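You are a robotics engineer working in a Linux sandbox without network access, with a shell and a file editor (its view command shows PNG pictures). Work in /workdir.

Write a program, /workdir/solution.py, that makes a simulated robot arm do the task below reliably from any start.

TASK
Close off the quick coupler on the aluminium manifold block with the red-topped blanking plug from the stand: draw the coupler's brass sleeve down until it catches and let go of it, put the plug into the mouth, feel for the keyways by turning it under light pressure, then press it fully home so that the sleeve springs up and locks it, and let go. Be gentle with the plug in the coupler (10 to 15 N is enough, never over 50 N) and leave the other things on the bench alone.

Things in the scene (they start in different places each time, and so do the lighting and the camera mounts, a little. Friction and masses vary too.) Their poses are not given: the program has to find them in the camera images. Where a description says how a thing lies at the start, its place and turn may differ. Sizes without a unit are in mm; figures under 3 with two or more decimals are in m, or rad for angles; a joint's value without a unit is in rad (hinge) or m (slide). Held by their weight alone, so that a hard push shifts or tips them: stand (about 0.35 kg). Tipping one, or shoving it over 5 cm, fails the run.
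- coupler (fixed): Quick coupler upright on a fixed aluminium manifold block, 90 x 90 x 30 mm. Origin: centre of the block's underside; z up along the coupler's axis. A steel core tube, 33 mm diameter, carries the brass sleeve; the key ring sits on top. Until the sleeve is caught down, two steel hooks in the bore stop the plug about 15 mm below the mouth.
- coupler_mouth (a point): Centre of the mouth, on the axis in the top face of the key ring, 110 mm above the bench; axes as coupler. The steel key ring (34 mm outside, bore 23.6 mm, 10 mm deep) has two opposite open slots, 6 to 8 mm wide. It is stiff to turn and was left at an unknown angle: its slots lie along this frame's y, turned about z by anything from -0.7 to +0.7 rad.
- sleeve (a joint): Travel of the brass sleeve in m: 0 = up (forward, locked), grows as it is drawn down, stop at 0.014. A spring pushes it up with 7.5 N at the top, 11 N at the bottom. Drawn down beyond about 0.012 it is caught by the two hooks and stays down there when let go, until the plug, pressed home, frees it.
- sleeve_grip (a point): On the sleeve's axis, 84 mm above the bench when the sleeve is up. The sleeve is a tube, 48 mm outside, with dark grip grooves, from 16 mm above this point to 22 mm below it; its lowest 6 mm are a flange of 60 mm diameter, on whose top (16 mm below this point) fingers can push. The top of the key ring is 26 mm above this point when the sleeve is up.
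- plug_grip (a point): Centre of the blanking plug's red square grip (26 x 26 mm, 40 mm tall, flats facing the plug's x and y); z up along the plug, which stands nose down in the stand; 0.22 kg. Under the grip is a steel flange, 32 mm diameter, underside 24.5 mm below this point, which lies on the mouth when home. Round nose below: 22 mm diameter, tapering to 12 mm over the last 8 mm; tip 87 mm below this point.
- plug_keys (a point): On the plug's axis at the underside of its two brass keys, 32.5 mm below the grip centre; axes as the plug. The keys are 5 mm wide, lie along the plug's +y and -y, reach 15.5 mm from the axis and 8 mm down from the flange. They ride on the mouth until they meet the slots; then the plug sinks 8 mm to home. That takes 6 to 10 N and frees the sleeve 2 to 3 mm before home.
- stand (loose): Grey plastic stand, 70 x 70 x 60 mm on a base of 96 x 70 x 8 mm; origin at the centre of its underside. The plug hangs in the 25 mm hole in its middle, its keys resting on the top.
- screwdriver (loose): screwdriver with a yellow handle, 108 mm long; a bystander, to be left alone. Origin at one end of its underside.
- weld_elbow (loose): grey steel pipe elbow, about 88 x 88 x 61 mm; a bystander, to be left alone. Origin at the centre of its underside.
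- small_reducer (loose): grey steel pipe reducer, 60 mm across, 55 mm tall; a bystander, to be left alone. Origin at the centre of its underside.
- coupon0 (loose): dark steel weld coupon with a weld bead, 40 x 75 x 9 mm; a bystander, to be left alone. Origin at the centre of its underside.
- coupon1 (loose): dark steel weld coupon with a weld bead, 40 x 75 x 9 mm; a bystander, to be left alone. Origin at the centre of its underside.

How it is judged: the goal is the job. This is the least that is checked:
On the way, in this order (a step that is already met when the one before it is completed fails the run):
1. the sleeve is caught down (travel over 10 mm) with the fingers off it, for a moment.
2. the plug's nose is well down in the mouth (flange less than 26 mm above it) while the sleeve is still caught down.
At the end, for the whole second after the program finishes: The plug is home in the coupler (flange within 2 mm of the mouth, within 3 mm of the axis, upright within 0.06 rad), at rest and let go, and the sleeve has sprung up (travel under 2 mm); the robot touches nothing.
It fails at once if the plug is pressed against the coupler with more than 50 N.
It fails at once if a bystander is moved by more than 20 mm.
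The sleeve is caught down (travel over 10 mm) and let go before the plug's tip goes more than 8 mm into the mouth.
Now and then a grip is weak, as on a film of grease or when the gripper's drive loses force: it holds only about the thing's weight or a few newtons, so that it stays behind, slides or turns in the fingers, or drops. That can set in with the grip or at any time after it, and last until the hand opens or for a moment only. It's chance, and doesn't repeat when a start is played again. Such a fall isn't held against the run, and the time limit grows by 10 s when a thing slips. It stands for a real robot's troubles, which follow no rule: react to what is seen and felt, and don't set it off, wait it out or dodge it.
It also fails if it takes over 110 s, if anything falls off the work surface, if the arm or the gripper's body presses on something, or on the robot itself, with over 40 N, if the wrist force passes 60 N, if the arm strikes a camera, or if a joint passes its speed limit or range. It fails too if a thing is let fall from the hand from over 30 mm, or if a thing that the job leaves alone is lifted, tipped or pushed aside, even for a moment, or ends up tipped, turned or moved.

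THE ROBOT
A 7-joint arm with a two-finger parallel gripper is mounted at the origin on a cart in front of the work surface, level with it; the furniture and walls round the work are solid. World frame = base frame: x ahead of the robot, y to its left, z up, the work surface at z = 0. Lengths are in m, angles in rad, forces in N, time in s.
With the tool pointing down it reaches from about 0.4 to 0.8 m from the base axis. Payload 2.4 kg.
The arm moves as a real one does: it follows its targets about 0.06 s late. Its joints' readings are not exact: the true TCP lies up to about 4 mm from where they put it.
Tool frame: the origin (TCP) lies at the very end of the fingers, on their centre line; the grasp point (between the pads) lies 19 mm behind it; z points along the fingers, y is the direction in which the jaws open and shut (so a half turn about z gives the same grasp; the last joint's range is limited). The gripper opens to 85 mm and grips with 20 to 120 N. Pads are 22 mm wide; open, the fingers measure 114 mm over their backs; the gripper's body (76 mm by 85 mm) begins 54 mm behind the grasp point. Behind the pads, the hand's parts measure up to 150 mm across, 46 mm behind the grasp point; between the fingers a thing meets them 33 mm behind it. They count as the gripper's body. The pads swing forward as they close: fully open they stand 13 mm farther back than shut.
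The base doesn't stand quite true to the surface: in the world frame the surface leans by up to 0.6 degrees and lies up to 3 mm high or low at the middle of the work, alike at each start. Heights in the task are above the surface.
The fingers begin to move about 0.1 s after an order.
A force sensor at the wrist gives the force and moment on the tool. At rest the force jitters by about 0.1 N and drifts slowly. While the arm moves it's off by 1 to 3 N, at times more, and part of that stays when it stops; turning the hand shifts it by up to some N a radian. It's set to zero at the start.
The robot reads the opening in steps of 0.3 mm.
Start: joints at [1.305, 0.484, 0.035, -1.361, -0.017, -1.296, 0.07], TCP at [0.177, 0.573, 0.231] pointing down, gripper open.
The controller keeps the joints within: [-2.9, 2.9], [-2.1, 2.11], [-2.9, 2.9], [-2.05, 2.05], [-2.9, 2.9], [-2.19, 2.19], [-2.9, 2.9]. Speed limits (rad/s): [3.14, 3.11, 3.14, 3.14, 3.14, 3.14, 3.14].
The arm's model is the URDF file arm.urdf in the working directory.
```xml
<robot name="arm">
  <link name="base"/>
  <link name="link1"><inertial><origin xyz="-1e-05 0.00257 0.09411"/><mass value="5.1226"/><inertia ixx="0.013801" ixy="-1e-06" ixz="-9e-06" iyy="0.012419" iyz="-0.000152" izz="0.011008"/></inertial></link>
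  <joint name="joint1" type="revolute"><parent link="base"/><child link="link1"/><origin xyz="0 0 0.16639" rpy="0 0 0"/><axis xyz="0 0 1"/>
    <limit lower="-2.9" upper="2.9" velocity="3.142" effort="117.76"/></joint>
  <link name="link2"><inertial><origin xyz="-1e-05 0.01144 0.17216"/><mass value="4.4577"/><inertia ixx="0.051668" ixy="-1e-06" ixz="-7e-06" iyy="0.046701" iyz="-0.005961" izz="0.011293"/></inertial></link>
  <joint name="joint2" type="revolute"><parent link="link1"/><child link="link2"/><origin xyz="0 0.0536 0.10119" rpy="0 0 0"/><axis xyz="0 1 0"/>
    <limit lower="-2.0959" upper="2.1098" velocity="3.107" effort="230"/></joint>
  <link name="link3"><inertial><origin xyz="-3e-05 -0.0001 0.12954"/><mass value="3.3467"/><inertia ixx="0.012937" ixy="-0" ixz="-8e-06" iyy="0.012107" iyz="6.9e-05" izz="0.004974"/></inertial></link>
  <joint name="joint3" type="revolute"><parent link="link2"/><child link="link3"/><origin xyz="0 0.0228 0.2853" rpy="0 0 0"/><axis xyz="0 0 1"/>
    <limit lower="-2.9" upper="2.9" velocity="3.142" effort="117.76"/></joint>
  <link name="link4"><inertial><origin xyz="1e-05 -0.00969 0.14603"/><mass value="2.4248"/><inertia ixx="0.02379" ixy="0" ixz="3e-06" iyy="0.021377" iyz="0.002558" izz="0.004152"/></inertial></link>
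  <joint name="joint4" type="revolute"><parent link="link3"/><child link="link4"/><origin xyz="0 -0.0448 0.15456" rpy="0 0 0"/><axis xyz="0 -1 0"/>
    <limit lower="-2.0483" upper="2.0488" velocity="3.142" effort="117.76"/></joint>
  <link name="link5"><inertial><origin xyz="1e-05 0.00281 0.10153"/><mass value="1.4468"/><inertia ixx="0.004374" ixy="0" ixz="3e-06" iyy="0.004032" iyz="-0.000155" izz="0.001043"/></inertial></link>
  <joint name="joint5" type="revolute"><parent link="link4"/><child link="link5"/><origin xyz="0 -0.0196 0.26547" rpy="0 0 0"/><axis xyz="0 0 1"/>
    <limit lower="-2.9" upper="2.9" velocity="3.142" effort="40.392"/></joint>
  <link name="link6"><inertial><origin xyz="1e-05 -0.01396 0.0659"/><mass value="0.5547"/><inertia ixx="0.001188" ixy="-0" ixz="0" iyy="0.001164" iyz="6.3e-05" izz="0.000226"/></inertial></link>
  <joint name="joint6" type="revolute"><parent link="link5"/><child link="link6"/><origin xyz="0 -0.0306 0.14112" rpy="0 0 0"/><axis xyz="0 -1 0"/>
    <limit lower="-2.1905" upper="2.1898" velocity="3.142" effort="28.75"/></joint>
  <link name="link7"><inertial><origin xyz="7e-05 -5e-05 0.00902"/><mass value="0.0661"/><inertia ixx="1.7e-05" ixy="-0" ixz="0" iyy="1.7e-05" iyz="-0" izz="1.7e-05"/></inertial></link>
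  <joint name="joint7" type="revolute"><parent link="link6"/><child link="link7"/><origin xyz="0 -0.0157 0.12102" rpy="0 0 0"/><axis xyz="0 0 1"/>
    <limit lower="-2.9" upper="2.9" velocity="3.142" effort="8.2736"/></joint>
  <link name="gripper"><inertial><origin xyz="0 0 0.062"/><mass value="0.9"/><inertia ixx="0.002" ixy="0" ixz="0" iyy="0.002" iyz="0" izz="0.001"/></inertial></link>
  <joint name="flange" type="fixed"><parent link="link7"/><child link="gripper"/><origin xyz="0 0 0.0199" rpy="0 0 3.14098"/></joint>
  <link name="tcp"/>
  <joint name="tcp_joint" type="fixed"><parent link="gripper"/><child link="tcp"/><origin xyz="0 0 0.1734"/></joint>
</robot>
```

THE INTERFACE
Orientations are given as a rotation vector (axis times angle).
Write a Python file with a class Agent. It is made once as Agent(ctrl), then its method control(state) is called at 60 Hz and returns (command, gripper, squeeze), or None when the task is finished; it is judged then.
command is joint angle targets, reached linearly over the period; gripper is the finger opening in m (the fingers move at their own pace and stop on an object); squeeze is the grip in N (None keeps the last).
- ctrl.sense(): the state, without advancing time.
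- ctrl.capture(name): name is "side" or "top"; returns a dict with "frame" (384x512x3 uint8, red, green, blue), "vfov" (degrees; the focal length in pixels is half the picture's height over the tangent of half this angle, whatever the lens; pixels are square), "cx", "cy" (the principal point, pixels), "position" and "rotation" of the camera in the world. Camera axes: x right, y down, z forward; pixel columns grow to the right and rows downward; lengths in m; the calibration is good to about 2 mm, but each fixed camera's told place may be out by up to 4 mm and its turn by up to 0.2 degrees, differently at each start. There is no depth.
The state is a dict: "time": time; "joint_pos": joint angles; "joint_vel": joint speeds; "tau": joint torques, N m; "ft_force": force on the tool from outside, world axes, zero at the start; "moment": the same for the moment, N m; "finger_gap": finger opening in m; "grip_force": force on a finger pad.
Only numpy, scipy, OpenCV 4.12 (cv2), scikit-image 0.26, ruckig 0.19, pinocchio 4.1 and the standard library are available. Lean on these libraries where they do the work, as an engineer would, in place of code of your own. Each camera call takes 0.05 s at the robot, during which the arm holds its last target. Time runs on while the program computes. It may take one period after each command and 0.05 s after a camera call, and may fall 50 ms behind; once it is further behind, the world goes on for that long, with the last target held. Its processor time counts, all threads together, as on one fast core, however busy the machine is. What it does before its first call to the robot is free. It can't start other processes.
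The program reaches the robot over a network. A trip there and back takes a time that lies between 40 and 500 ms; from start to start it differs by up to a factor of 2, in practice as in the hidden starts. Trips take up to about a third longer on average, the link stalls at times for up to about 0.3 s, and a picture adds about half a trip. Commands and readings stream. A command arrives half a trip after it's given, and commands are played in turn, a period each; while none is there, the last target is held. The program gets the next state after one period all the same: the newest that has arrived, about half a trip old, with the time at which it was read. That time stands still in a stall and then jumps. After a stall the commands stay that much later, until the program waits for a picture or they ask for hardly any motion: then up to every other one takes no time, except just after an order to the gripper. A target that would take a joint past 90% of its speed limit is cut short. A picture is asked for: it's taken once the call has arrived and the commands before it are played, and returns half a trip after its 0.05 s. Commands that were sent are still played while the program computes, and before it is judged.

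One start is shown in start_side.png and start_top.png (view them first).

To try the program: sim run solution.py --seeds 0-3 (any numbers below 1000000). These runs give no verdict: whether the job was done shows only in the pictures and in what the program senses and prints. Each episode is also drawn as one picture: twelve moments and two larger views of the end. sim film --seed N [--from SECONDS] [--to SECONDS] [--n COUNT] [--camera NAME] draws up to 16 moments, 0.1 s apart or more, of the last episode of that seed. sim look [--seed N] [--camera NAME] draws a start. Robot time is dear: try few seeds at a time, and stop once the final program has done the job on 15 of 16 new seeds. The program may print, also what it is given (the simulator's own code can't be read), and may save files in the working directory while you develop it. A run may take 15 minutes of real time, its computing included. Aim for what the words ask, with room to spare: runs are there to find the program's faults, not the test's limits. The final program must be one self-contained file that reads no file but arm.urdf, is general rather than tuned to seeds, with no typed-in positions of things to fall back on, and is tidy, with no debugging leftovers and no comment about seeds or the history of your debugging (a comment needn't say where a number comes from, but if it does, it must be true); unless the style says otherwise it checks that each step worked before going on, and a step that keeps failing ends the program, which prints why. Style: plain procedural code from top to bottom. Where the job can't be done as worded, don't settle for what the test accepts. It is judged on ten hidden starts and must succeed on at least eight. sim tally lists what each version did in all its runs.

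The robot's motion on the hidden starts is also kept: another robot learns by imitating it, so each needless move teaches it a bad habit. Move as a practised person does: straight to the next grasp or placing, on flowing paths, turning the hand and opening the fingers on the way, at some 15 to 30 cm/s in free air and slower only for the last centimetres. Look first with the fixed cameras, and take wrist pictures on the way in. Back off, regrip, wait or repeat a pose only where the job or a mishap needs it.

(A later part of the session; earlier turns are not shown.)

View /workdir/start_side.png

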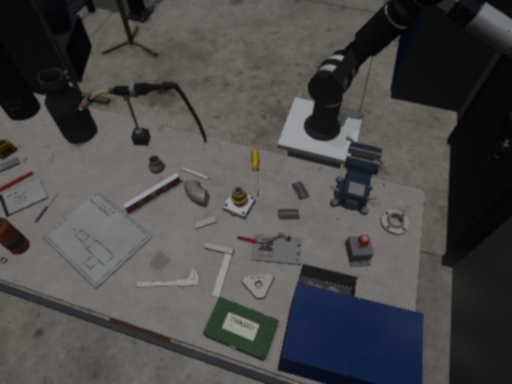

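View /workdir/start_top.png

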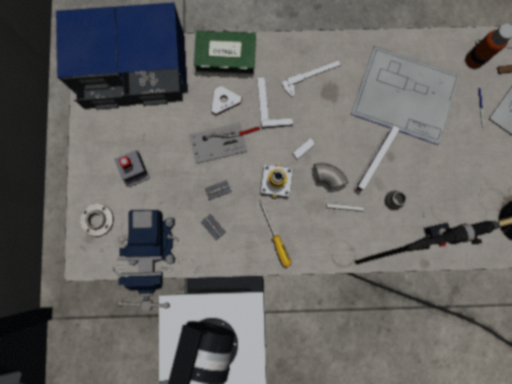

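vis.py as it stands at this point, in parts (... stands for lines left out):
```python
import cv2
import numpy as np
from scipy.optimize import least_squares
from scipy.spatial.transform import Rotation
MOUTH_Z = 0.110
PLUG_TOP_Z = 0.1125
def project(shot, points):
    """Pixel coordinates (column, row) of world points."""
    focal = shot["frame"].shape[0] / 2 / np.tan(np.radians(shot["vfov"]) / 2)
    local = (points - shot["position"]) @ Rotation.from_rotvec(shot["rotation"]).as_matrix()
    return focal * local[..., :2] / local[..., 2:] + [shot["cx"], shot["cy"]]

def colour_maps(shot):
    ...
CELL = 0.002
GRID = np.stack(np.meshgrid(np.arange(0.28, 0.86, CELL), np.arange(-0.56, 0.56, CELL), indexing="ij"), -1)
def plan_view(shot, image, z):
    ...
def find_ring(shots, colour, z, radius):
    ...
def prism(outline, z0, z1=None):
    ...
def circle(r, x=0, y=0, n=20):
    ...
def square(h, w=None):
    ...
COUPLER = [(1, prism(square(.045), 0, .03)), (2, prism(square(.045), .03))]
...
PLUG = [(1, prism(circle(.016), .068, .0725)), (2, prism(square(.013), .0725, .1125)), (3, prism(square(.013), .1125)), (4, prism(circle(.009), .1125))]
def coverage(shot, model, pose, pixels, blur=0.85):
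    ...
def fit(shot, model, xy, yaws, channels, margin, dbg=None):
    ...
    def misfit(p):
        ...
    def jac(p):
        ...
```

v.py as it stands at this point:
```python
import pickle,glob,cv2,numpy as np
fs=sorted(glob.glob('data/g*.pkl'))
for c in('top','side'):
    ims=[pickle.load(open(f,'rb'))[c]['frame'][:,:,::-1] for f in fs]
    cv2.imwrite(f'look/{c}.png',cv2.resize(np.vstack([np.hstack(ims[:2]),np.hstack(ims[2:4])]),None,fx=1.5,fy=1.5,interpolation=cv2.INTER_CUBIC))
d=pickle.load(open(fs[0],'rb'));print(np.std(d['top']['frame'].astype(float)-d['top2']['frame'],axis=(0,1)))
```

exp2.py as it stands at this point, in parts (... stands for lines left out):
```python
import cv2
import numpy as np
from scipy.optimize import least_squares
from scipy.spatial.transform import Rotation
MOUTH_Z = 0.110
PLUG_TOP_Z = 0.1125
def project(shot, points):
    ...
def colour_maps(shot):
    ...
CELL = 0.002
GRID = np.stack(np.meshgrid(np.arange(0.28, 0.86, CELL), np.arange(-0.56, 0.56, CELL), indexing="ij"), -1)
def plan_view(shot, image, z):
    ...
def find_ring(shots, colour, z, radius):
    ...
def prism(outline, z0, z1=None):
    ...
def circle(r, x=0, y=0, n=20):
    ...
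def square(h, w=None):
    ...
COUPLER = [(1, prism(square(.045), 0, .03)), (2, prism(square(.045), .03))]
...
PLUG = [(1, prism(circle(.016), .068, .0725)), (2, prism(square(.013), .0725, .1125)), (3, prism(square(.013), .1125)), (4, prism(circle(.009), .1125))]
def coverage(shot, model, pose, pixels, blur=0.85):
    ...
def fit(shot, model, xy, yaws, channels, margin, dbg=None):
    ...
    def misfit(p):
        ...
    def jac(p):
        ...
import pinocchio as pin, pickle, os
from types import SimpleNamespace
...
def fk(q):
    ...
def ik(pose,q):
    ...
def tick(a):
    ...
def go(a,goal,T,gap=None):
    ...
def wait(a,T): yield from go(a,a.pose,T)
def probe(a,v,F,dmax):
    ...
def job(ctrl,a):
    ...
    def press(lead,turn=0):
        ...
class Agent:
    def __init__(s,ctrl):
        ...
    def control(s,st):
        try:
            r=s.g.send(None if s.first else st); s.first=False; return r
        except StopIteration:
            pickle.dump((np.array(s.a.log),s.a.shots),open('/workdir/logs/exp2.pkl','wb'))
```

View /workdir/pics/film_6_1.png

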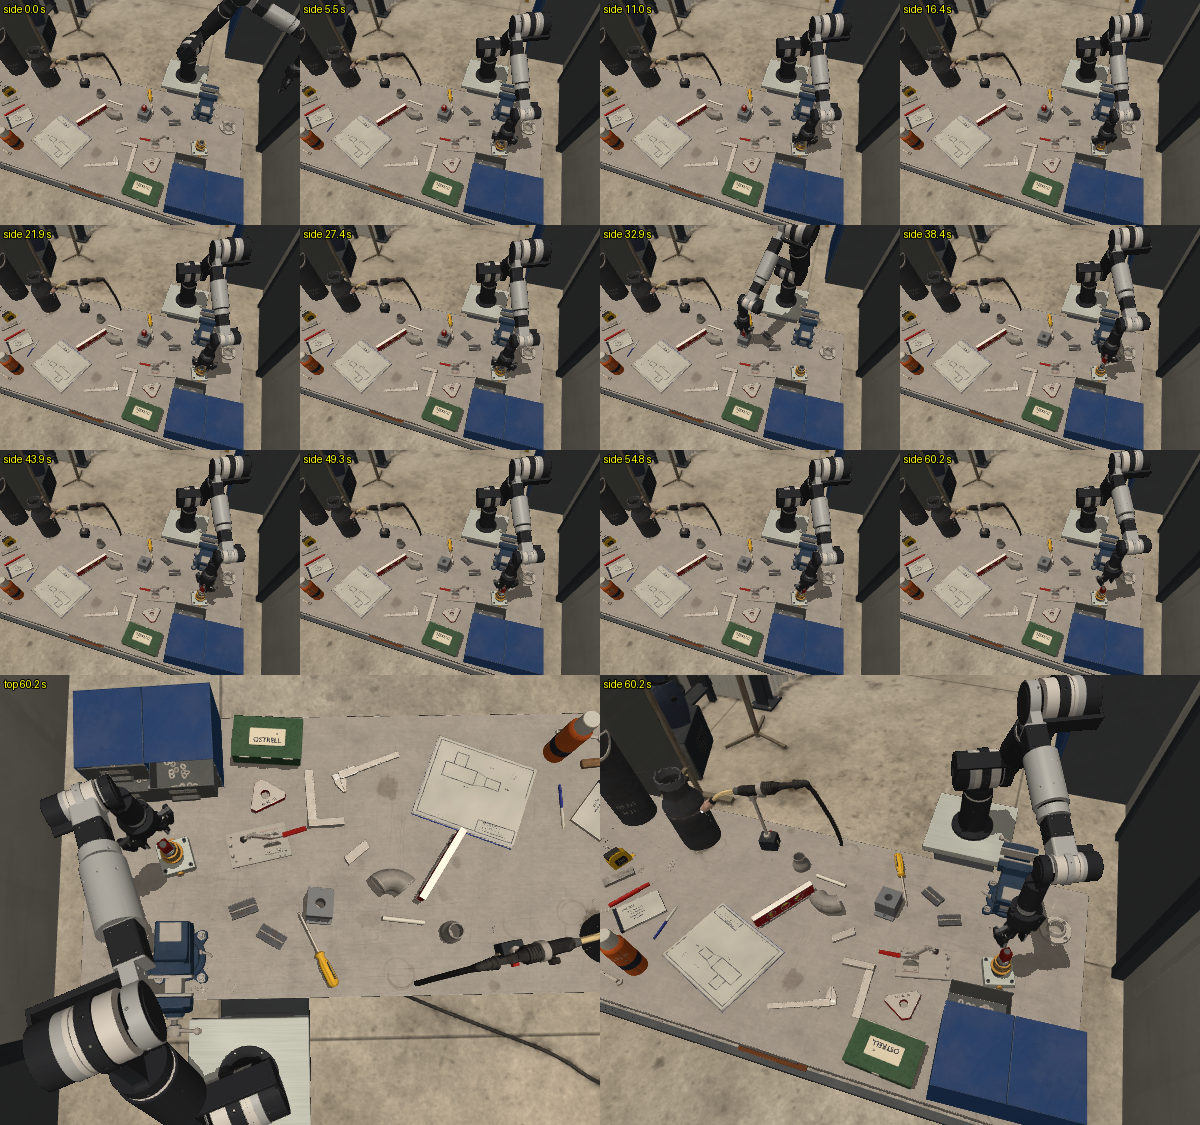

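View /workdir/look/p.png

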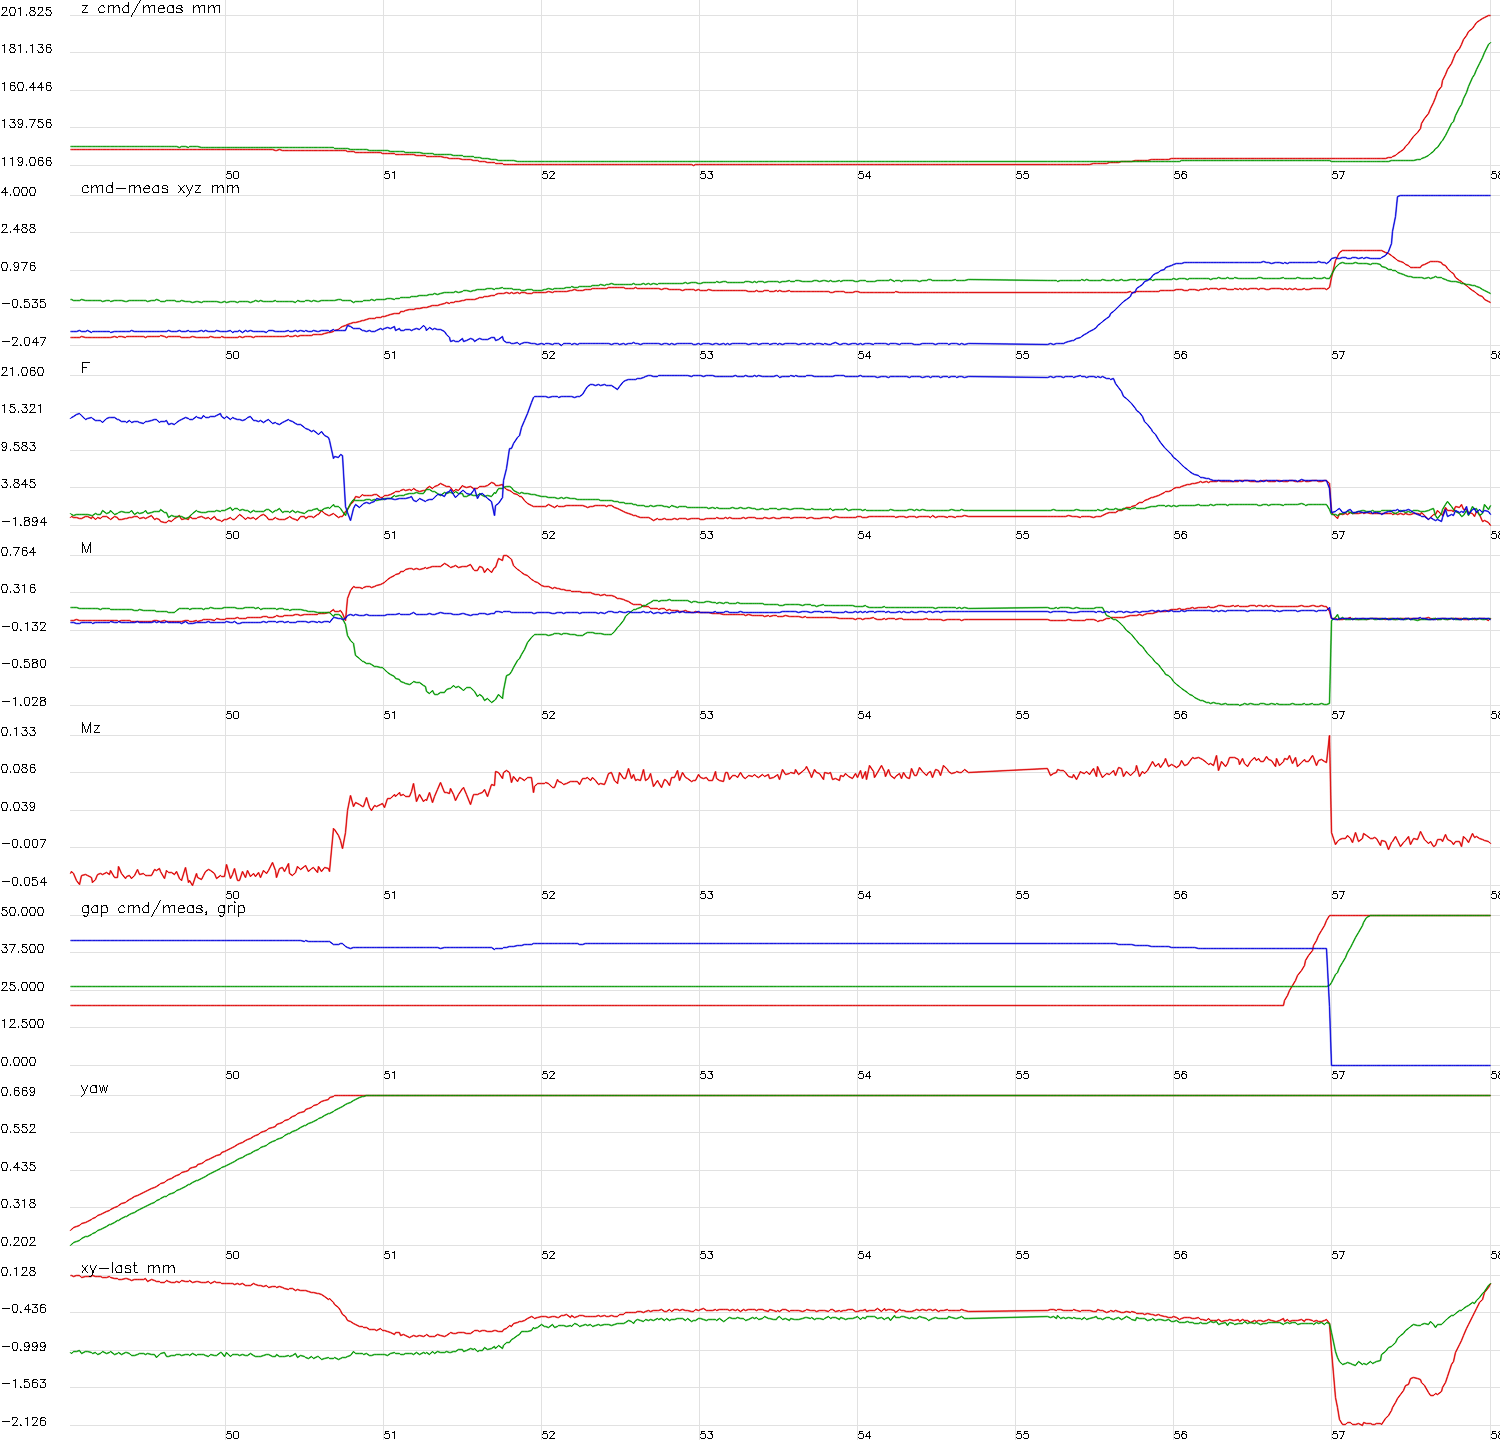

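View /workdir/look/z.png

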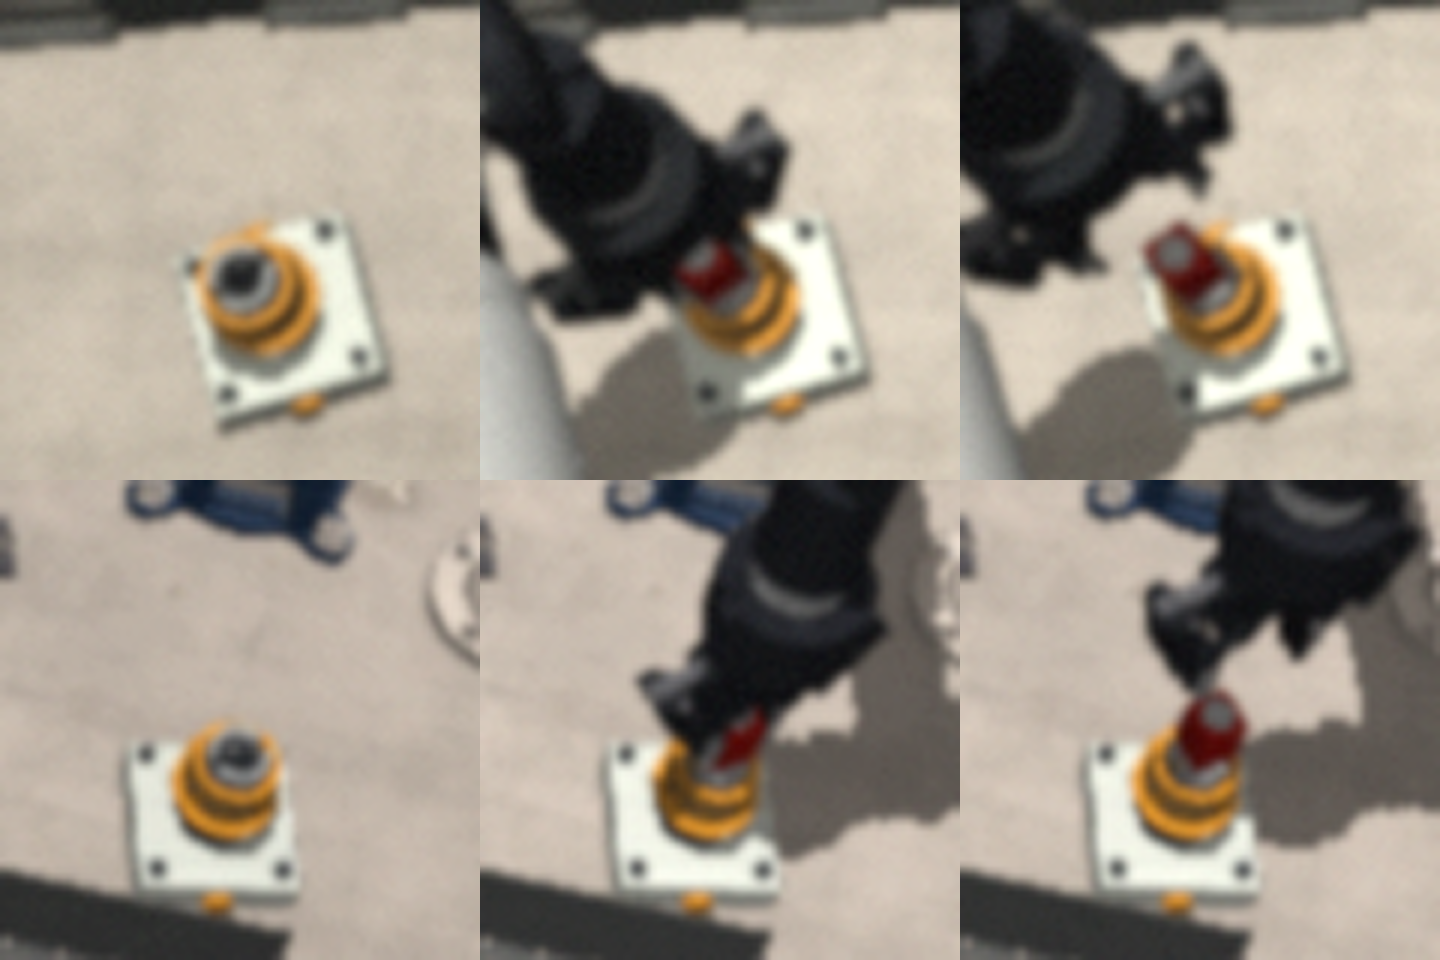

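```bash
cd /workdir; python3 - <<'E'
from vis import *
import pickle
d=pickle.load(open('data/g0_920.pkl','rb'))
def tri(a,b):
    A=np.zeros((3,3));B=np.zeros(3)
    for c,(u,v) in((d['top'],a),(d['side'],b)):
        f=192/np.tan(np.radians(c['vfov'])/2); r=Rotation.from_rotvec(c['rotation']).apply([(u/1.5-c['cx'])/f,(v/1.5-c['cy'])/f,1]); r/=np.linalg.norm(r); P=np.eye(3)-np.outer(r,r);A+=P;B+=P@c['position']
    return np.linalg.solve(A,B).round(3)
print('anvil',tri((214,326),(530,288)),'anvil front',tri((214,313),(527,304)),'jaw',tri((208,396),(540,236)),'toolbox top',tri((270,101),(447,429)),'drawer',tri((275,143),(452,402)))
E
cat > solution.py <<'E'
"""Close off the quick coupler with the blanking plug.

The fixed cameras give the places of coupler and plug; the rest is done by feel.
Every step is a generator that yields one command per control period.
A hand pose is (x, y, z, yaw) with the tool pointing down.
"""
from collections import deque
from types import SimpleNamespace

import cv2
import numpy as np
import pinocchio as pin
from ruckig import InputParameter, Ruckig, Trajectory
from scipy.optimize import least_squares
from scipy.spatial.transform import Rotation

cv2.setNumThreads(1)

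DT = 1 / 60
JOINT_LIMITS = np.array([2.9, 2.1, 2.9, 2.05, 2.9, 2.19, 2.9]) - 0.005

# The parts (m, rad).
MOUTH_Z = 0.110
STAND_Z = 0.060
PLUG_TOP_Z = STAND_Z + 0.0525
SLEEVE_WIDTH = 0.0475
PLUG_WIDTH = 0.026
NOSE_LENGTH = 0.0545        # from the keys' underside to the tip
KEY_DEPTH = 0.008
SLOT_RANGE = 0.76           # the slots lie within this angle of the block's y

# Heights of the TCP (m).
SLEEVE_GRASP_Z = 0.080
PLUG_GRASP_Z = 0.081
RIDE_Z = PLUG_GRASP_Z + MOUTH_Z - STAND_Z       # keys resting on the mouth
HOVER_Z = RIDE_Z + NOSE_LENGTH + 0.008          # tip just above the mouth
EMPTY_TRAVEL_Z = 0.165
LOADED_TRAVEL_Z = HOVER_Z + 0.025

# Finger openings (m), forces (N) and speeds (m/s, rad/s).
SLEEVE_OPENING = 0.070
PLUG_OPENING = 0.050
SLEEVE_SQUEEZE = 20
PLUG_SQUEEZE = 30
FEEL_FORCE = 9
PRESS_FORCE = 13
TRAVEL_SPEED = 0.28
TURN_SPEED = 0.28
GIVE = 0.0004               # sideways yielding speed per newton


class StepFailed(Exception):
    """A step cannot be done; the message says why."""


class PlugLost(Exception):
    """The plug has left the fingers."""


# ---------------------------------------------------------------- seeing

CELL = 0.002
WORKSPACE = np.stack(np.meshgrid(np.arange(0.28, 0.86, CELL), np.arange(-0.56, 0.56, CELL),
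                                 indexing="ij"), axis=-1)


def circle(radius, centre=(0, 0), corners=20):
    angles = np.arange(corners) * 2 * np.pi / corners
    return centre + radius * np.c_[np.cos(angles), np.sin(angles)]


def square(half):
    return half * np.array([[1, 1], [-1, 1], [-1, -1], [1, -1]])


def prism(outline, *heights):
    return np.vstack([np.c_[outline, np.full(len(outline), z)] for z in heights])


# Convex pieces in drawing order, each with the number of its (unknown) paint; 0 is the background.
COUPLER_SHAPE = [
    (1, prism(square(0.045), 0, 0.030)), (2, prism(square(0.045), 0.030)),
    *[(3, prism(circle(0.0045, bolt, 8), 0.033)) for bolt in square(0.035)],
    (4, prism(circle(0.0165), 0.030, 0.062)),
    (5, prism(circle(0.030), 0.062, 0.068)), (6, prism(circle(0.030), 0.068)),
    (7, prism(circle(0.024), 0.068, 0.094)),
    (5, prism(circle(0.024), 0.094, 0.100)), (6, prism(circle(0.024), 0.100)),
    (8, prism(circle(0.017), 0.100, MOUTH_Z)), (9, prism(circle(0.017), MOUTH_Z)),
    (10, prism(circle(0.0118), MOUTH_Z))]
PLUG_SHAPE = [
    (1, prism(circle(0.016), PLUG_TOP_Z - 0.0445, PLUG_TOP_Z - 0.040)),
    (2, prism(square(0.012), PLUG_TOP_Z - 0.040, PLUG_TOP_Z)),
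    (3, prism(square(0.012), PLUG_TOP_Z)), (4, prism(circle(0.009), PLUG_TOP_Z))]
# The mixes of red, green and blue in which each shape is compared with a picture.
COUPLER_CHANNELS = np.array([[0.33, 0.33, 0.33], [1, 0, -1]])
PLUG_CHANNELS = np.array([[1, -0.5, -0.5], [0, 0.15, 0.15]])


def project(shot, points):
    """Pixel coordinates (column, row) of world points."""
    focal = shot["frame"].shape[0] / 2 / np.tan(np.radians(shot["vfov"]) / 2)
    local = (points - shot["position"]) @ Rotation.from_rotvec(shot["rotation"]).as_matrix()
    return focal * local[..., :2] / local[..., 2:] + [shot["cx"], shot["cy"]]


def placed(points, pose):
    x, y, yaw = pose
    return points @ pin.rpy.rpyToMatrix(0, 0, yaw).T + [x, y, 0]


def balanced(shot):
    """The red, green and blue planes, scaled so that the bench is mid grey."""
    rgb = shot["frame"].astype(np.float32)
    return cv2.split(rgb * (128 / np.median(rgb[120:300:4, 120:400:4], axis=(0, 1))))


def redness(shot):
    r, g, b = balanced(shot)
    return np.clip((r - g - 2 * np.abs(g - b)) / (r + 40), 0, 1)


def brassiness(shot):
    r, g, b = balanced(shot)
    return np.clip((g - b) / (r + 40), 0, 1)


def plan_view(shot, image, z, grid=WORKSPACE):
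    """The image resampled on a level grid at height z."""
    pixels = project(shot, np.dstack([grid, np.full(grid.shape[:2], z)]))
    return cv2.remap(image, pixels.astype(np.float32), None, cv2.INTER_LINEAR)


def find_ring(shots, colour, z, radius):
    """Where all cameras see a ring of a colour at height z: its centre for each, and a score."""
    span = np.arange(-15, 16) * CELL
    ring = (np.abs(np.hypot(*np.meshgrid(span, span)) - radius) < CELL).astype(np.float32)
    scores = []
    for shot in shots:
        view = plan_view(shot, colour(shot), z)
        scores.append(cv2.filter2D(view, -1, ring / ring.sum()) - 2 * cv2.blur(view, (5, 5)))
    agreed = np.min([cv2.dilate(score, np.ones((11, 11))) for score in scores], axis=0)
    best = np.array(np.unravel_index(agreed.argmax(), agreed.shape))
    near = np.abs(WORKSPACE - WORKSPACE[tuple(best)]).max(axis=-1) < 7 * CELL
    return [WORKSPACE[near][score[near].argmax()] for score in scores], agreed.max()


def paint_shares(shot, shape, pose, pixels):
    """How much of each pixel every paint covers, with edges as soft as the camera's."""
    shares = np.zeros((max(paint for paint, _ in shape) + 1, len(pixels)))
    shares[0] = 1
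    for paint, points in shape:
        flat = project(shot, placed(points, pose))
        hull = flat[cv2.convexHull(flat.astype(np.float32), returnPoints=False)[:, 0]]
        edges = np.roll(hull, -1, axis=0) - hull
        normals = edges[:, ::-1] * [1, -1] / np.linalg.norm(edges, axis=1, keepdims=True)
        outside = (normals @ pixels.T - np.sum(normals * hull, axis=1, keepdims=True)).max(axis=0)
        opacity = 0.5 - 0.5 * np.tanh(0.85 * outside)
        shares *= 1 - opacity
        shares[paint] += opacity
    return shares.T


def fit_shape(shot, shape, channels, guess):
    """Sub-pixel (x, y, yaw) of a four-sided shape; the yaw is the one nearest to zero."""
    yaws = np.arange(-4, 4) * np.pi / 16
    points = np.vstack([piece for _, piece in shape])
    outline = np.vstack([project(shot, placed(points, [*guess, yaw])) for yaw in yaws])
    mask = np.zeros(shot["frame"].shape[:2], np.uint8)
    cv2.fillConvexPoly(mask, cv2.convexHull(np.round(outline).astype(np.int32)), 1)
    rows, columns = np.nonzero(cv2.dilate(mask, np.ones((3, 3))))
    pixels = np.c_[columns, rows].astype(float)
    seen = shot["frame"][rows, columns] @ channels.T

    def misfit(pose):
        shares = paint_shares(shot, shape, pose, pixels)
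        paints = np.linalg.solve(shares.T @ shares + 1e-3 * np.eye(shares.shape[1]), shares.T @ seen)
        return (shares @ paints - seen).ravel()

    def slopes(pose):
        here = misfit(pose)
        return np.stack([(misfit(pose + step) - here) / step.sum()
                         for step in np.diag([2e-4, 2e-4, 0.01])], axis=1)

    start = min(([*guess, yaw] for yaw in yaws), key=lambda pose: np.sum(misfit(pose) ** 2))
    x, y, yaw = least_squares(misfit, start, slopes, x_scale=[0.001, 0.001, 0.05],
                              loss="soft_l1", f_scale=8, ftol=1e-3, max_nfev=10).x
    return np.array([x, y, (yaw + np.pi / 4) % (np.pi / 2) - np.pi / 4])


def take_pictures(ctrl):
    return [ctrl.capture("top"), ctrl.capture("side")]


def locate_coupler(shots):
    """The coupler's (x, y, yaw) by each camera, or None."""
    guesses, score = find_ring(shots, brassiness, 0.102, 0.022)
    print("DBG coupler score", score)
    if score < 0.08:
        return None
    return [fit_shape(shot, COUPLER_SHAPE, COUPLER_CHANNELS, xy) for shot, xy in zip(shots, guesses)]


def locate_plug(shots):
    """The (x, y, yaw) by each camera of the plug hanging in its stand, or None."""
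    guesses, score = find_ring(shots, redness, PLUG_TOP_Z, 0.012)
    print("DBG plug score", score)
    if score < 0.08:
        return None
    return [fit_shape(shot, PLUG_SHAPE, PLUG_CHANNELS, xy) for shot, xy in zip(shots, guesses)]


def sleeve_travel(first_shots, shots, couplers):
    """How far the sleeve lies below where it was in the first pictures."""
    span = np.arange(-0.06, 0.06, CELL)
    travels = np.arange(-0.004, 0.0181, 0.001)
    match = np.zeros(len(travels))
    for first, shot, coupler in zip(first_shots, shots, couplers):
        grid = coupler[:2] + np.stack(np.meshgrid(span, span), axis=-1)
        before, now = (np.clip(g - b, 0, None) for _, g, b in map(balanced, (first, shot)))
        pattern = plan_view(first, before - cv2.GaussianBlur(before, (0, 0), 3), 0.08, grid)
        match += [np.sum(pattern * plan_view(shot, now, 0.08 - travel, grid)) for travel in travels]
    return travels[match.argmax()]


# ---------------------------------------------------------------- moving

MODEL = pin.buildModelFromUrdf("arm.urdf")
DATA = MODEL.createData()
TCP = MODEL.getFrameId("tcp")


def hand_pose(joints, near_yaw):
    pin.framesForwardKinematics(MODEL, DATA, joints)
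    frame = DATA.oMf[TCP]
    yaw = np.arctan2(frame.rotation[1, 0], frame.rotation[0, 0])
    return np.r_[frame.translation, near_yaw + (yaw - near_yaw + np.pi) % (2 * np.pi) - np.pi]


def joints_for(pose, joints, rest_swivel):
    """Inverse kinematics. Near the base, joint 3 swivels to keep the elbow off its limit."""
    wanted = pin.rpy.rpyToMatrix(np.pi, 0, pose[3])
    joints = joints.copy()
    joints[2] = rest_swivel - 0.1 * np.logaddexp(0, 70 * (0.465 - np.hypot(*pose[:2])))
    others = [0, 1, 3, 4, 5, 6]
    for _ in range(3):
        jacobian = pin.computeFrameJacobian(MODEL, DATA, joints, TCP, pin.LOCAL_WORLD_ALIGNED)
        frame = pin.updateFramePlacement(MODEL, DATA, TCP)
        error = np.r_[pose[:3] - frame.translation, pin.log3(wanted @ frame.rotation.T)]
        joints[others] += np.linalg.solve(jacobian[:, others], error)
    if np.any(np.abs(joints) > JOINT_LIMITS):
        raise StepFailed(f"the hand pose {pose.round(3)} is out of reach")
    return joints


def make_arm(state):
    """What is commanded (pose, gap, squeeze) and what is sensed (state, felt, wrenches)."""
    joints = np.array(state["joint_pos"])
    pose = hand_pose(joints, 0)
    return SimpleNamespace(joints=joints, rest_swivel=joints[2], pose=pose, gap=0.085,
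                           squeeze=SLEEVE_SQUEEZE, holding=False, state=state, felt=pose.copy(),
                           wrenches=deque([np.zeros(6)], maxlen=30), zero=np.zeros(6), stale=0)


def tick(arm):
    """Send the present targets and take in the next state."""
    arm.joints = joints_for(arm.pose, arm.joints, arm.rest_swivel)
    state = yield arm.joints, arm.gap, arm.squeeze
    arm.stale = arm.stale + 1 if state["time"] == arm.state["time"] else 0
    arm.state = state
    arm.felt = hand_pose(np.array(state["joint_pos"]), arm.pose[3])
    if not arm.stale:
        arm.wrenches.append(np.r_[state["ft_force"], state["moment"]])
    if arm.holding and state["finger_gap"] < PLUG_WIDTH - 0.003:
        arm.holding = False
        raise PlugLost


def wrench(arm, samples=3):
    """Force and moment from outside, relative to the last zero."""
    return np.mean(list(arm.wrenches)[-samples:], axis=0) - arm.zero


def take_zero(arm, samples):
    arm.zero = arm.zero + wrench(arm, samples)


def periods(seconds):
    return range(round(seconds / DT))


def wait_until(arm, condition, seconds):
    for _ in periods(seconds):
        if condition():
            return True
        yield from tick(arm)
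    return False


def ramp(distance, speed=TRAVEL_SPEED):
    """The share of a distance covered at each period of a jerk-limited move."""
    distance = max(abs(distance), 1e-4)
    limits = InputParameter(1)
    limits.target_position = [distance]
    limits.max_velocity, limits.max_acceleration, limits.max_jerk = [speed], [0.7], [4.0]
    motion = Trajectory(1)
    Ruckig(1).calculate(limits, motion)
    times = np.append(np.arange(DT, motion.duration, DT), motion.duration)
    return np.array([motion.at_time(t)[0][0] for t in times]) / distance


def move(arm, goal, speed=TRAVEL_SPEED):
    """A straight move."""
    start, step = arm.pose.copy(), goal - arm.pose
    for share in ramp(np.linalg.norm(step * [1, 1, 1, 0.2]), speed):
        arm.pose = start + share * step
        yield from tick(arm)


def travel(arm, goal, height, clear_z, gap):
    """Up, round the base at a height and down to the goal, as one flowing path.

    The hand moves sideways, turns and sets its opening only above clear_z.
    """
    def polar(pose):
        return np.array([np.hypot(*pose[:2]), np.arctan2(pose[1], pose[0]), pose[2], pose[3]])

    start, start_gap = polar(arm.pose), arm.gap
    rise = max(height - start[2], 0)
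    drop = height - goal[2]
    across = polar(goal) - start + [0, 0, drop - rise, 0]
    length = np.linalg.norm(across * [1, start[0] + across[0] / 2, 1, 0.12])
    up, over, down = ramp(rise, 0.22), ramp(length), ramp(drop, 0.18)
    over_from = np.sum(start[2] + rise * up < clear_z)
    down_from = over_from + np.sum((1 - over) * length > 0.002) - np.sum(drop * down < 0.030)
    down_from = max(down_from, len(up))

    def share(profile, period):
        return profile[min(period, len(profile) - 1)] if period >= 0 else 0

    for period in range(max(over_from + len(over), down_from + len(down))):
        progress = share(over, period - over_from)
        radius, bearing, z, yaw = start + progress * across
        z += rise * share(up, period) - drop * share(down, period - down_from)
        arm.pose = np.array([radius * np.cos(bearing), radius * np.sin(bearing), z, yaw])
        arm.gap = start_gap + (gap - start_gap) * min(2 * progress, 1)
        yield from tick(arm)
        if np.linalg.norm(wrench(arm)[:3]) > 30:
            raise StepFailed("the hand met something on its way")


def feel_down(arm, speed, lead):
    """One period of going down while yielding to sideways force.

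    The target stays within `lead` of the sensed height, which bounds the force
    of a contact however late it is reported.
    """
    if arm.stale < 3:
        side = wrench(arm)[:2]
        arm.pose[:2] += GIVE * DT * (side - np.clip(side, -0.3, 0.3))
        arm.pose[2] = max(arm.pose[2] - speed * DT, min(arm.felt[2] - lead, arm.pose[2] + 0.01 * DT))
    yield from tick(arm)


def bear_down(arm, force):
    """One period of pressing with a steady force."""
    shortfall = force - wrench(arm)[2]
    speed = 0.00016 * shortfall + 0.001 * max(shortfall - 0.45 * force, 0)
    yield from feel_down(arm, speed, 0.0026)


def jaw_axis(yaw):
    return np.array([-np.sin(yaw), np.cos(yaw)])


def let_go(arm, gap):
    """Open the fingers and wait until they are off the thing."""
    width = arm.state["finger_gap"]
    arm.holding, arm.gap = False, gap
    if not (yield from wait_until(arm, lambda: arm.state["finger_gap"] > min(width + 0.002, gap - 0.002), 3)):
        raise StepFailed("the fingers do not open")


# ---------------------------------------------------------------- the sleeve

def close_on_sleeve(arm):
    """Close slowly; the finger that touches first tells where the sleeve's middle is."""
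    jaws = jaw_axis(arm.pose[3])
    arm.squeeze = SLEEVE_SQUEEZE
    for period in periods(3):
        if arm.stale < 3:
            arm.gap = max(arm.gap - 0.028 * DT, SLEEVE_WIDTH - 0.008)
        yield from tick(arm)
        if period < 20:
            take_zero(arm, 6)
        moment = wrench(arm, 2)[3:5]
        push = moment[0] * jaws[1] - moment[1] * jaws[0]
        if abs(push) > 0.25 or arm.state["grip_force"] > 10:
            break
    else:
        raise StepFailed("the fingers closed without meeting the sleeve")
    offset = np.sign(push) * max(arm.state["finger_gap"] - SLEEVE_WIDTH, 0) / 2
    offset += (arm.felt[:2] - arm.pose[:2]) @ jaws
    print("DBG sleeve offset", offset, arm.state["time"])
    arm.gap = SLEEVE_WIDTH - 0.008
    yield from move(arm, arm.pose + np.r_[offset * jaws, 0, 0])
    yield from wait_until(arm, lambda: arm.state["grip_force"] > 10, 0.7)


def draw_sleeve(arm):
    """Draw the gripped sleeve to its stop, then ease up. True if it stays down."""
    yield from move(arm, arm.pose - [0, 0, 0.012, 0], 0.035)
    for _ in periods(6):
        if wrench(arm)[2] > 16 or arm.felt[2] < SLEEVE_GRASP_Z - 0.038:
            break
        yield from feel_down(arm, 0.012, 0.0045)
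    print("DBG sleeve bottom", arm.felt, wrench(arm), arm.state["time"])
    at_stop = wrench(arm)[2] > 16
    yield from move(arm, np.r_[arm.pose[:2], arm.felt[2] + 0.003, arm.pose[3]])
    spring_gone = yield from wait_until(arm, lambda: wrench(arm)[2] < 2.5, 1)
    return at_stop and spring_gone


def catch_sleeve(arm, xy, yaw):
    """Catch the sleeve down and let go. Returns the coupler's place, corrected along the jaws."""
    yield from travel(arm, np.r_[xy, SLEEVE_GRASP_Z, yaw], EMPTY_TRAVEL_Z, 0, SLEEVE_OPENING)
    for _ in range(3):
        yield from close_on_sleeve(arm)
        caught = yield from draw_sleeve(arm)
        xy = xy + jaw_axis(yaw) * ((arm.felt[:2] - xy) @ jaw_axis(yaw))
        yield from let_go(arm, SLEEVE_WIDTH + 0.014)
        if caught:
            return xy
        print("The sleeve did not catch; drawing it again.")
        yield from move(arm, np.r_[xy, SLEEVE_GRASP_Z, yaw])
    raise StepFailed("the sleeve does not stay down")


# ---------------------------------------------------------------- the plug

def grip_plug(arm):
    """Close on the plug's square grip. True if it is held by its flats."""
    arm.gap, arm.squeeze = PLUG_WIDTH - 0.008, PLUG_SQUEEZE

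    def gripped():
        return abs(arm.state["finger_gap"] - PLUG_WIDTH) < 0.0015 and arm.state["grip_force"] > 1

    arm.holding = yield from wait_until(arm, gripped, 1.5)
    return arm.holding


def lower_plug(arm):
    """Lower the nose into the mouth until the keys rest on the key ring."""
    for _ in range(5):
        for period in periods(14):
            height = arm.felt[2] - RIDE_Z
            if height > NOSE_LENGTH - 0.012:
                speed, lead = 0.014, 0.0035
            elif height > 0.009:
                speed, lead = 0.020, 0.0048
            else:
                speed, lead = 0.006, 0.0016
            yield from feel_down(arm, speed, lead)
            if period < 24:
                take_zero(arm, 12)
            elif wrench(arm)[2] > (6 if height < 0.033 else 12):
                break
        print("DBG contact", height, arm.felt, wrench(arm), arm.state["time"])
        if height < 0.033:
            return
        raise StepFailed("rim")
    raise StepFailed("the plug does not enter the mouth")


def feel_for_slots(arm, ends):
    """Turn the plug under light pressure towards each yaw in turn, until its keys drop in."""
    for _ in periods(0.3):
        yield from bear_down(arm, FEEL_FORCE)
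    ride = arm.felt[2]
    print("DBG ride", ride - RIDE_Z, arm.state["time"])
    for end in ends:
        way = np.sign(end - arm.pose[3])
        for _ in periods(20):
            if arm.felt[2] < ride - 0.0008 or abs(wrench(arm)[5]) > 0.2:
                arm.pose[3] = arm.felt[3]
                print("DBG drop", arm.felt, wrench(arm), arm.state["time"])
                return ride
            if way * (end - arm.pose[3]) <= 0 or -way * arm.joints[6] > JOINT_LIMITS[6] - 0.05:
                break
            if way * (arm.pose[3] - arm.felt[3]) < 0.08:
                arm.pose[3] += way * TURN_SPEED * DT
            yield from bear_down(arm, FEEL_FORCE)
    raise StepFailed("the keys do not find the slots")


def press_home(arm):
    """Press until the plug goes no farther, yielding to any twist from the slots."""
    heights = deque(maxlen=15)
    for _ in periods(6):
        twist = wrench(arm)[5]
        arm.pose[3] += np.clip(0.5 * (twist - np.clip(twist, -0.1, 0.1)), -0.1, 0.1) * DT
        yield from bear_down(arm, PRESS_FORCE)
        if not arm.stale:
            heights.append(arm.felt[2])
        if len(heights) == heights.maxlen and np.ptp(heights) < 0.0003 and wrench(arm)[2] > PRESS_FORCE - 1.5:
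            return


# ---------------------------------------------------------------- the job

def job(ctrl, arm):
    first_shots = take_pictures(ctrl)
    couplers, plugs = locate_coupler(first_shots), locate_plug(first_shots)
    if couplers is None or plugs is None:
        raise StepFailed("the cameras do not find both the coupler and the plug")
    print("DBG", couplers, plugs)

    # The top camera sees best how the two lie to each other; the side camera evens out its offset.
    shift = 0.4 * np.mean([(side - top)[:2] for top, side in (couplers, plugs)], axis=0)
    block_yaw = couplers[0][2]
    side = 1 if plugs[0][2] > block_yaw else -1
    entry_yaw = block_yaw + side * SLOT_RANGE
    ends = [entry_yaw - side * (np.pi + 0.1), entry_yaw + side * 0.8]

    # Gripping the sleeve with the jaws as they will be at the entry centres the plug along them.
    mouth = yield from catch_sleeve(arm, couplers[0][:2] + shift, entry_yaw)
    shift = mouth - couplers[0][:2]
    print("DBG mouth", mouth, entry_yaw)

    grasp = np.r_[plugs[0][:2] + shift, PLUG_GRASP_Z, plugs[0][2]]
    yield from travel(arm, grasp, EMPTY_TRAVEL_Z, MOUTH_Z + 0.012, PLUG_OPENING)
    if not (yield from grip_plug(arm)):
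        raise StepFailed("no grip")
    print("DBG travel seen", sleeve_travel(first_shots, take_pictures(ctrl), couplers))
    yield from travel(arm, np.r_[mouth, HOVER_Z, entry_yaw], LOADED_TRAVEL_Z,
                      PLUG_GRASP_Z + NOSE_LENGTH + 0.015, arm.gap)
    yield from lower_plug(arm)
    ride = yield from feel_for_slots(arm, ends)
    yield from press_home(arm)
    print("DBG home", ride - arm.felt[2], arm.felt, wrench(arm), arm.state["time"])
    arm.pose = arm.felt.copy()
    yield from let_go(arm, PLUG_OPENING)
    yield from move(arm, np.r_[arm.pose[:2], HOVER_Z, arm.pose[3]])
    print("DBG travel seen", sleeve_travel(first_shots, take_pictures(ctrl), couplers))


class Agent:
    def __init__(self, ctrl):
        self.ctrl = ctrl
        self.steps = None

    def control(self, state):
        try:
            if self.steps is None:
                self.steps = job(self.ctrl, make_arm(state))
                return next(self.steps)
            return self.steps.send(state)
        except StepFailed as reason:
            print(f"Giving up: {reason}.")
        except StopIteration:
            pass
        return None
E
cat > mkdev.py <<'E'
import sys
s=open('solution.py').read()
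s+='''
import pickle, os, traceback
np.set_printoptions(precision=4,suppress=True,linewidth=200)
LOG=[];SHOTS=[];_tick=tick;_tp=take_pictures
def tick(a):
    yield from _tick(a)
    s=a.state; LOG.append(np.r_[s['time'],a.pose[:4],a.felt[:4],s['ft_force'],s['moment'],a.gap,s['finger_gap'],s['grip_force'],s['joint_pos']])
def take_pictures(c):
    r=_tp(c);SHOTS.extend(r);return r
_c=Agent.control
def control(self,st):
    try: r=_c(self,st)
    except Exception: print(traceback.format_exc()); r=None
    if r is None:
        try: SHOTS.extend(_tp(self.ctrl))
        except Exception: pass
        n='/workdir/logs/r%d.pkl'%int(SHOTS[0]['position'][0]*1e7%10000); print('log',n); pickle.dump((np.array(LOG),SHOTS),open(n,'wb'))
    return r
Agent.control=control
'''
if len(sys.argv)>1: s+=open(sys.argv[1]).read()
open('dev.py','w').write(s)
E
python3 mkdev.py; python3 - <<'E'
from solution import *
import pickle,glob
for f in sorted(glob.glob('data/g*.pkl')):
    d=pickle.load(open(f,'rb')); sh=[d['top'],d['side']]; c=locate_coupler(sh);print(np.round(c,4).ravel(),np.round(locate_plug(sh),4).ravel())
L,sh=pickle.load(open('logs/exp2.pkl','rb')); c=locate_coupler(sh[:2]); print(sleeve_travel(sh[:2],sh[2:4],c),sleeve_travel(sh[:2],sh[4:],c)); locate_plug(sh[4:])
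E
```

```text
anvil [0.37  0.184 0.115] anvil front [0.398 0.189 0.089] jaw [0.24  0.182 0.154] toolbox top [0.788 0.072 0.185] drawer [0.717 0.068 0.151]
DBG coupler score 0.20687602
DBG plug score 0.23473315
[0.5835 0.1991 0.2707 0.5917 0.1949 0.258 ] [ 0.4438 -0.1896 -0.2712  0.4462 -0.1954 -0.1775]
DBG coupler score 0.22005813
DBG plug score 0.30782503
[ 0.4868 -0.1424 -0.2408  0.495  -0.1389 -0.2348] [ 0.6283  0.2316 -0.3695  0.6322  0.2337 -0.3528]
DBG coupler score 0.21055166
DBG plug score 0.24028404
[0.5625 0.218  0.0493 0.5692 0.2213 0.0452] [ 0.3958 -0.1422 -0.3274  0.3979 -0.1387 -0.2347]
DBG coupler score 0.22215605
DBG plug score 0.2893584
[ 0.4855 -0.2552 -0.2867  0.4848 -0.2509 -0.2846] [0.6042 0.2483 0.6279 0.6006 0.2516 0.6095]
DBG coupler score 0.20687602
0.0 0.0
DBG plug score 0.13333027
```

```bash
cd /workdir; python3 - <<'E'
s=open('solution.py').read()
s=s.replace("couplers[0][:2] + shift, entry_yaw)\n    shift","couplers[0][:2] + shift,\n                                    np.clip(0.75 * entry_yaw + 0.25 * plugs[0][2], -0.75, 0.75))\n    shift")
open('solution.py','w').write(s)
E
python3 mkdev.py; sim run dev.py --seeds 0,2,3
```

```text
seed 0: ran (32.64 s, 0.17 s of it while the program computed)
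  peaks (forces smoothed over 0.04 s; joint_speed as a share of its limit): {'wrist_N': 30.68, 'joint_speed': 0.28}
  printed:
    DBG coupler score 0.22215605
    DBG plug score 0.2893584
    DBG [array([ 0.4855, -0.2552, -0.2867]), array([ 0.4848, -0.2509, -0.2846])] [array([0.6042, 0.2483, 0.6279]), array([0.6006, 0.2516, 0.6095])]
    DBG sleeve offset 0.0018157359149356409 6.3333
    DBG sleeve bottom [ 0.4842 -0.2523  0.0662  0.5124] [-3.083   2.9432 19.7036  0.7133  0.7116  0.106 ] 7.9333
    DBG mouth [ 0.4839 -0.2524] 0.47327949805706127
    DBG travel seen 0.011
    DBG contact 0.003818745159544279 [ 0.4842 -0.2525  0.1348  0.4733] [-0.759   1.1659  6.1369  0.2812  0.1573 -0.0091] 20.8583
    DBG ride 0.002450732747518586 21.1583
    DBG drop [ 0.4839 -0.2524  0.1326  0.1442] [-0.0213 -0.3825  6.5546 -0.0788 -0.0229  0.0097] 22.575
    DBG home 0.00740959165041874 [ 0.4839 -0.2524  0.126   0.1444] [ 0.0821  0.0829  7.5738  0.0621  0.0007 -0.0192] 28.575
    DBG travel seen 0.011
    log /workdir/logs/r7545.pkl
seed 2: ran (29.4 s, 0.15 s of it while the program computed)
  peaks (forces smoothed over 0.04 s; joint_speed as a share of its limit): {'wrist_N': 33.86, 'joint_speed': 0.28}
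  printed:
    DBG coupler score 0.22005813
    DBG plug score 0.30782503
    DBG [array([ 0.4868, -0.1424, -0.2408]), array([ 0.495 , -0.1389, -0.2348])] [array([ 0.6283,  0.2316, -0.3695]), array([ 0.6322,  0.2337, -0.3528])]
    DBG sleeve offset -0.004175831706844956 5.725
    DBG sleeve bottom [ 0.4869 -0.1441  0.067  -0.7493] [-3.2914  2.1549 16.2056  0.2924  0.8317 -0.0341] 7.3083
    DBG mouth [ 0.4866 -0.144 ] -1.000803489844428
    DBG travel seen 0.011
    DBG contact 0.0014580118735859626 [ 0.4863 -0.145   0.1324 -1.0007] [-1.3204 -0.1506  6.3257  0.0706  0.2997  0.0059] 19.7917
    DBG ride 0.0013028595211615757 20.0917
    DBG drop [ 0.4878 -0.1408  0.1315  0.0228] [ 2.7091  0.1127  1.115   0.2292 -0.6722 -0.0148] 23.9917
    DBG home 0.007872219538697767 [ 0.4888 -0.1406  0.1244  0.0229] [-2.1229  0.6458 12.2491  0.2007  0.5253 -0.0082] 25.525
    DBG travel seen 0.0
    log /workdir/logs/r3708.pkl
seed 3: ran (27.91 s, 0.17 s of it while the program computed)
  peaks (forces smoothed over 0.04 s; joint_speed as a share of its limit): {'wrist_N': 28.4, 'joint_speed': 0.26}
  printed:
    DBG coupler score 0.21055166
    DBG plug score 0.24028404
    DBG [array([0.5625, 0.218 , 0.0493]), array([0.5692, 0.2213, 0.0452])] [array([ 0.3958, -0.1422, -0.3274]), array([ 0.3979, -0.1387, -0.2347])]
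    DBG sleeve offset 0.0035429385428456593 4.6167
    DBG sleeve bottom [ 0.5661  0.2216  0.0669 -0.6141] [-4.7818 -2.8882 16.1673 -0.4294  0.883   0.0789] 6.1667
    DBG mouth [0.5659 0.2216] -0.7106915927517858
    DBG travel seen 0.011
    DBG contact -0.003989906695034823 [ 0.5663  0.2213  0.1269 -0.711 ] [ 0.5172 -0.0639  6.1064 -0.0175 -0.0273  0.0031] 19.2583
    DBG ride -0.005605617404457058 19.5583
    DBG drop [ 0.5662  0.2222  0.1246 -0.3631] [ 0.738   3.3698  5.2881  0.5784 -0.1411 -0.0254] 21.025
    DBG home 0.007544046213859429 [ 0.5666  0.2225  0.1179 -0.3632] [-0.9043  0.0925 11.6356 -0.0919  0.329   0.0037] 24.1417
    DBG travel seen 0.011
    log /workdir/logs/r8834.pkl
seed 0 drawn, picture: /workdir/pics/film_9_0.png
seed 2 drawn, picture: /workdir/pics/film_9_2.png
seed 3 drawn, picture: /workdir/pics/film_9_3.png
3 run
```

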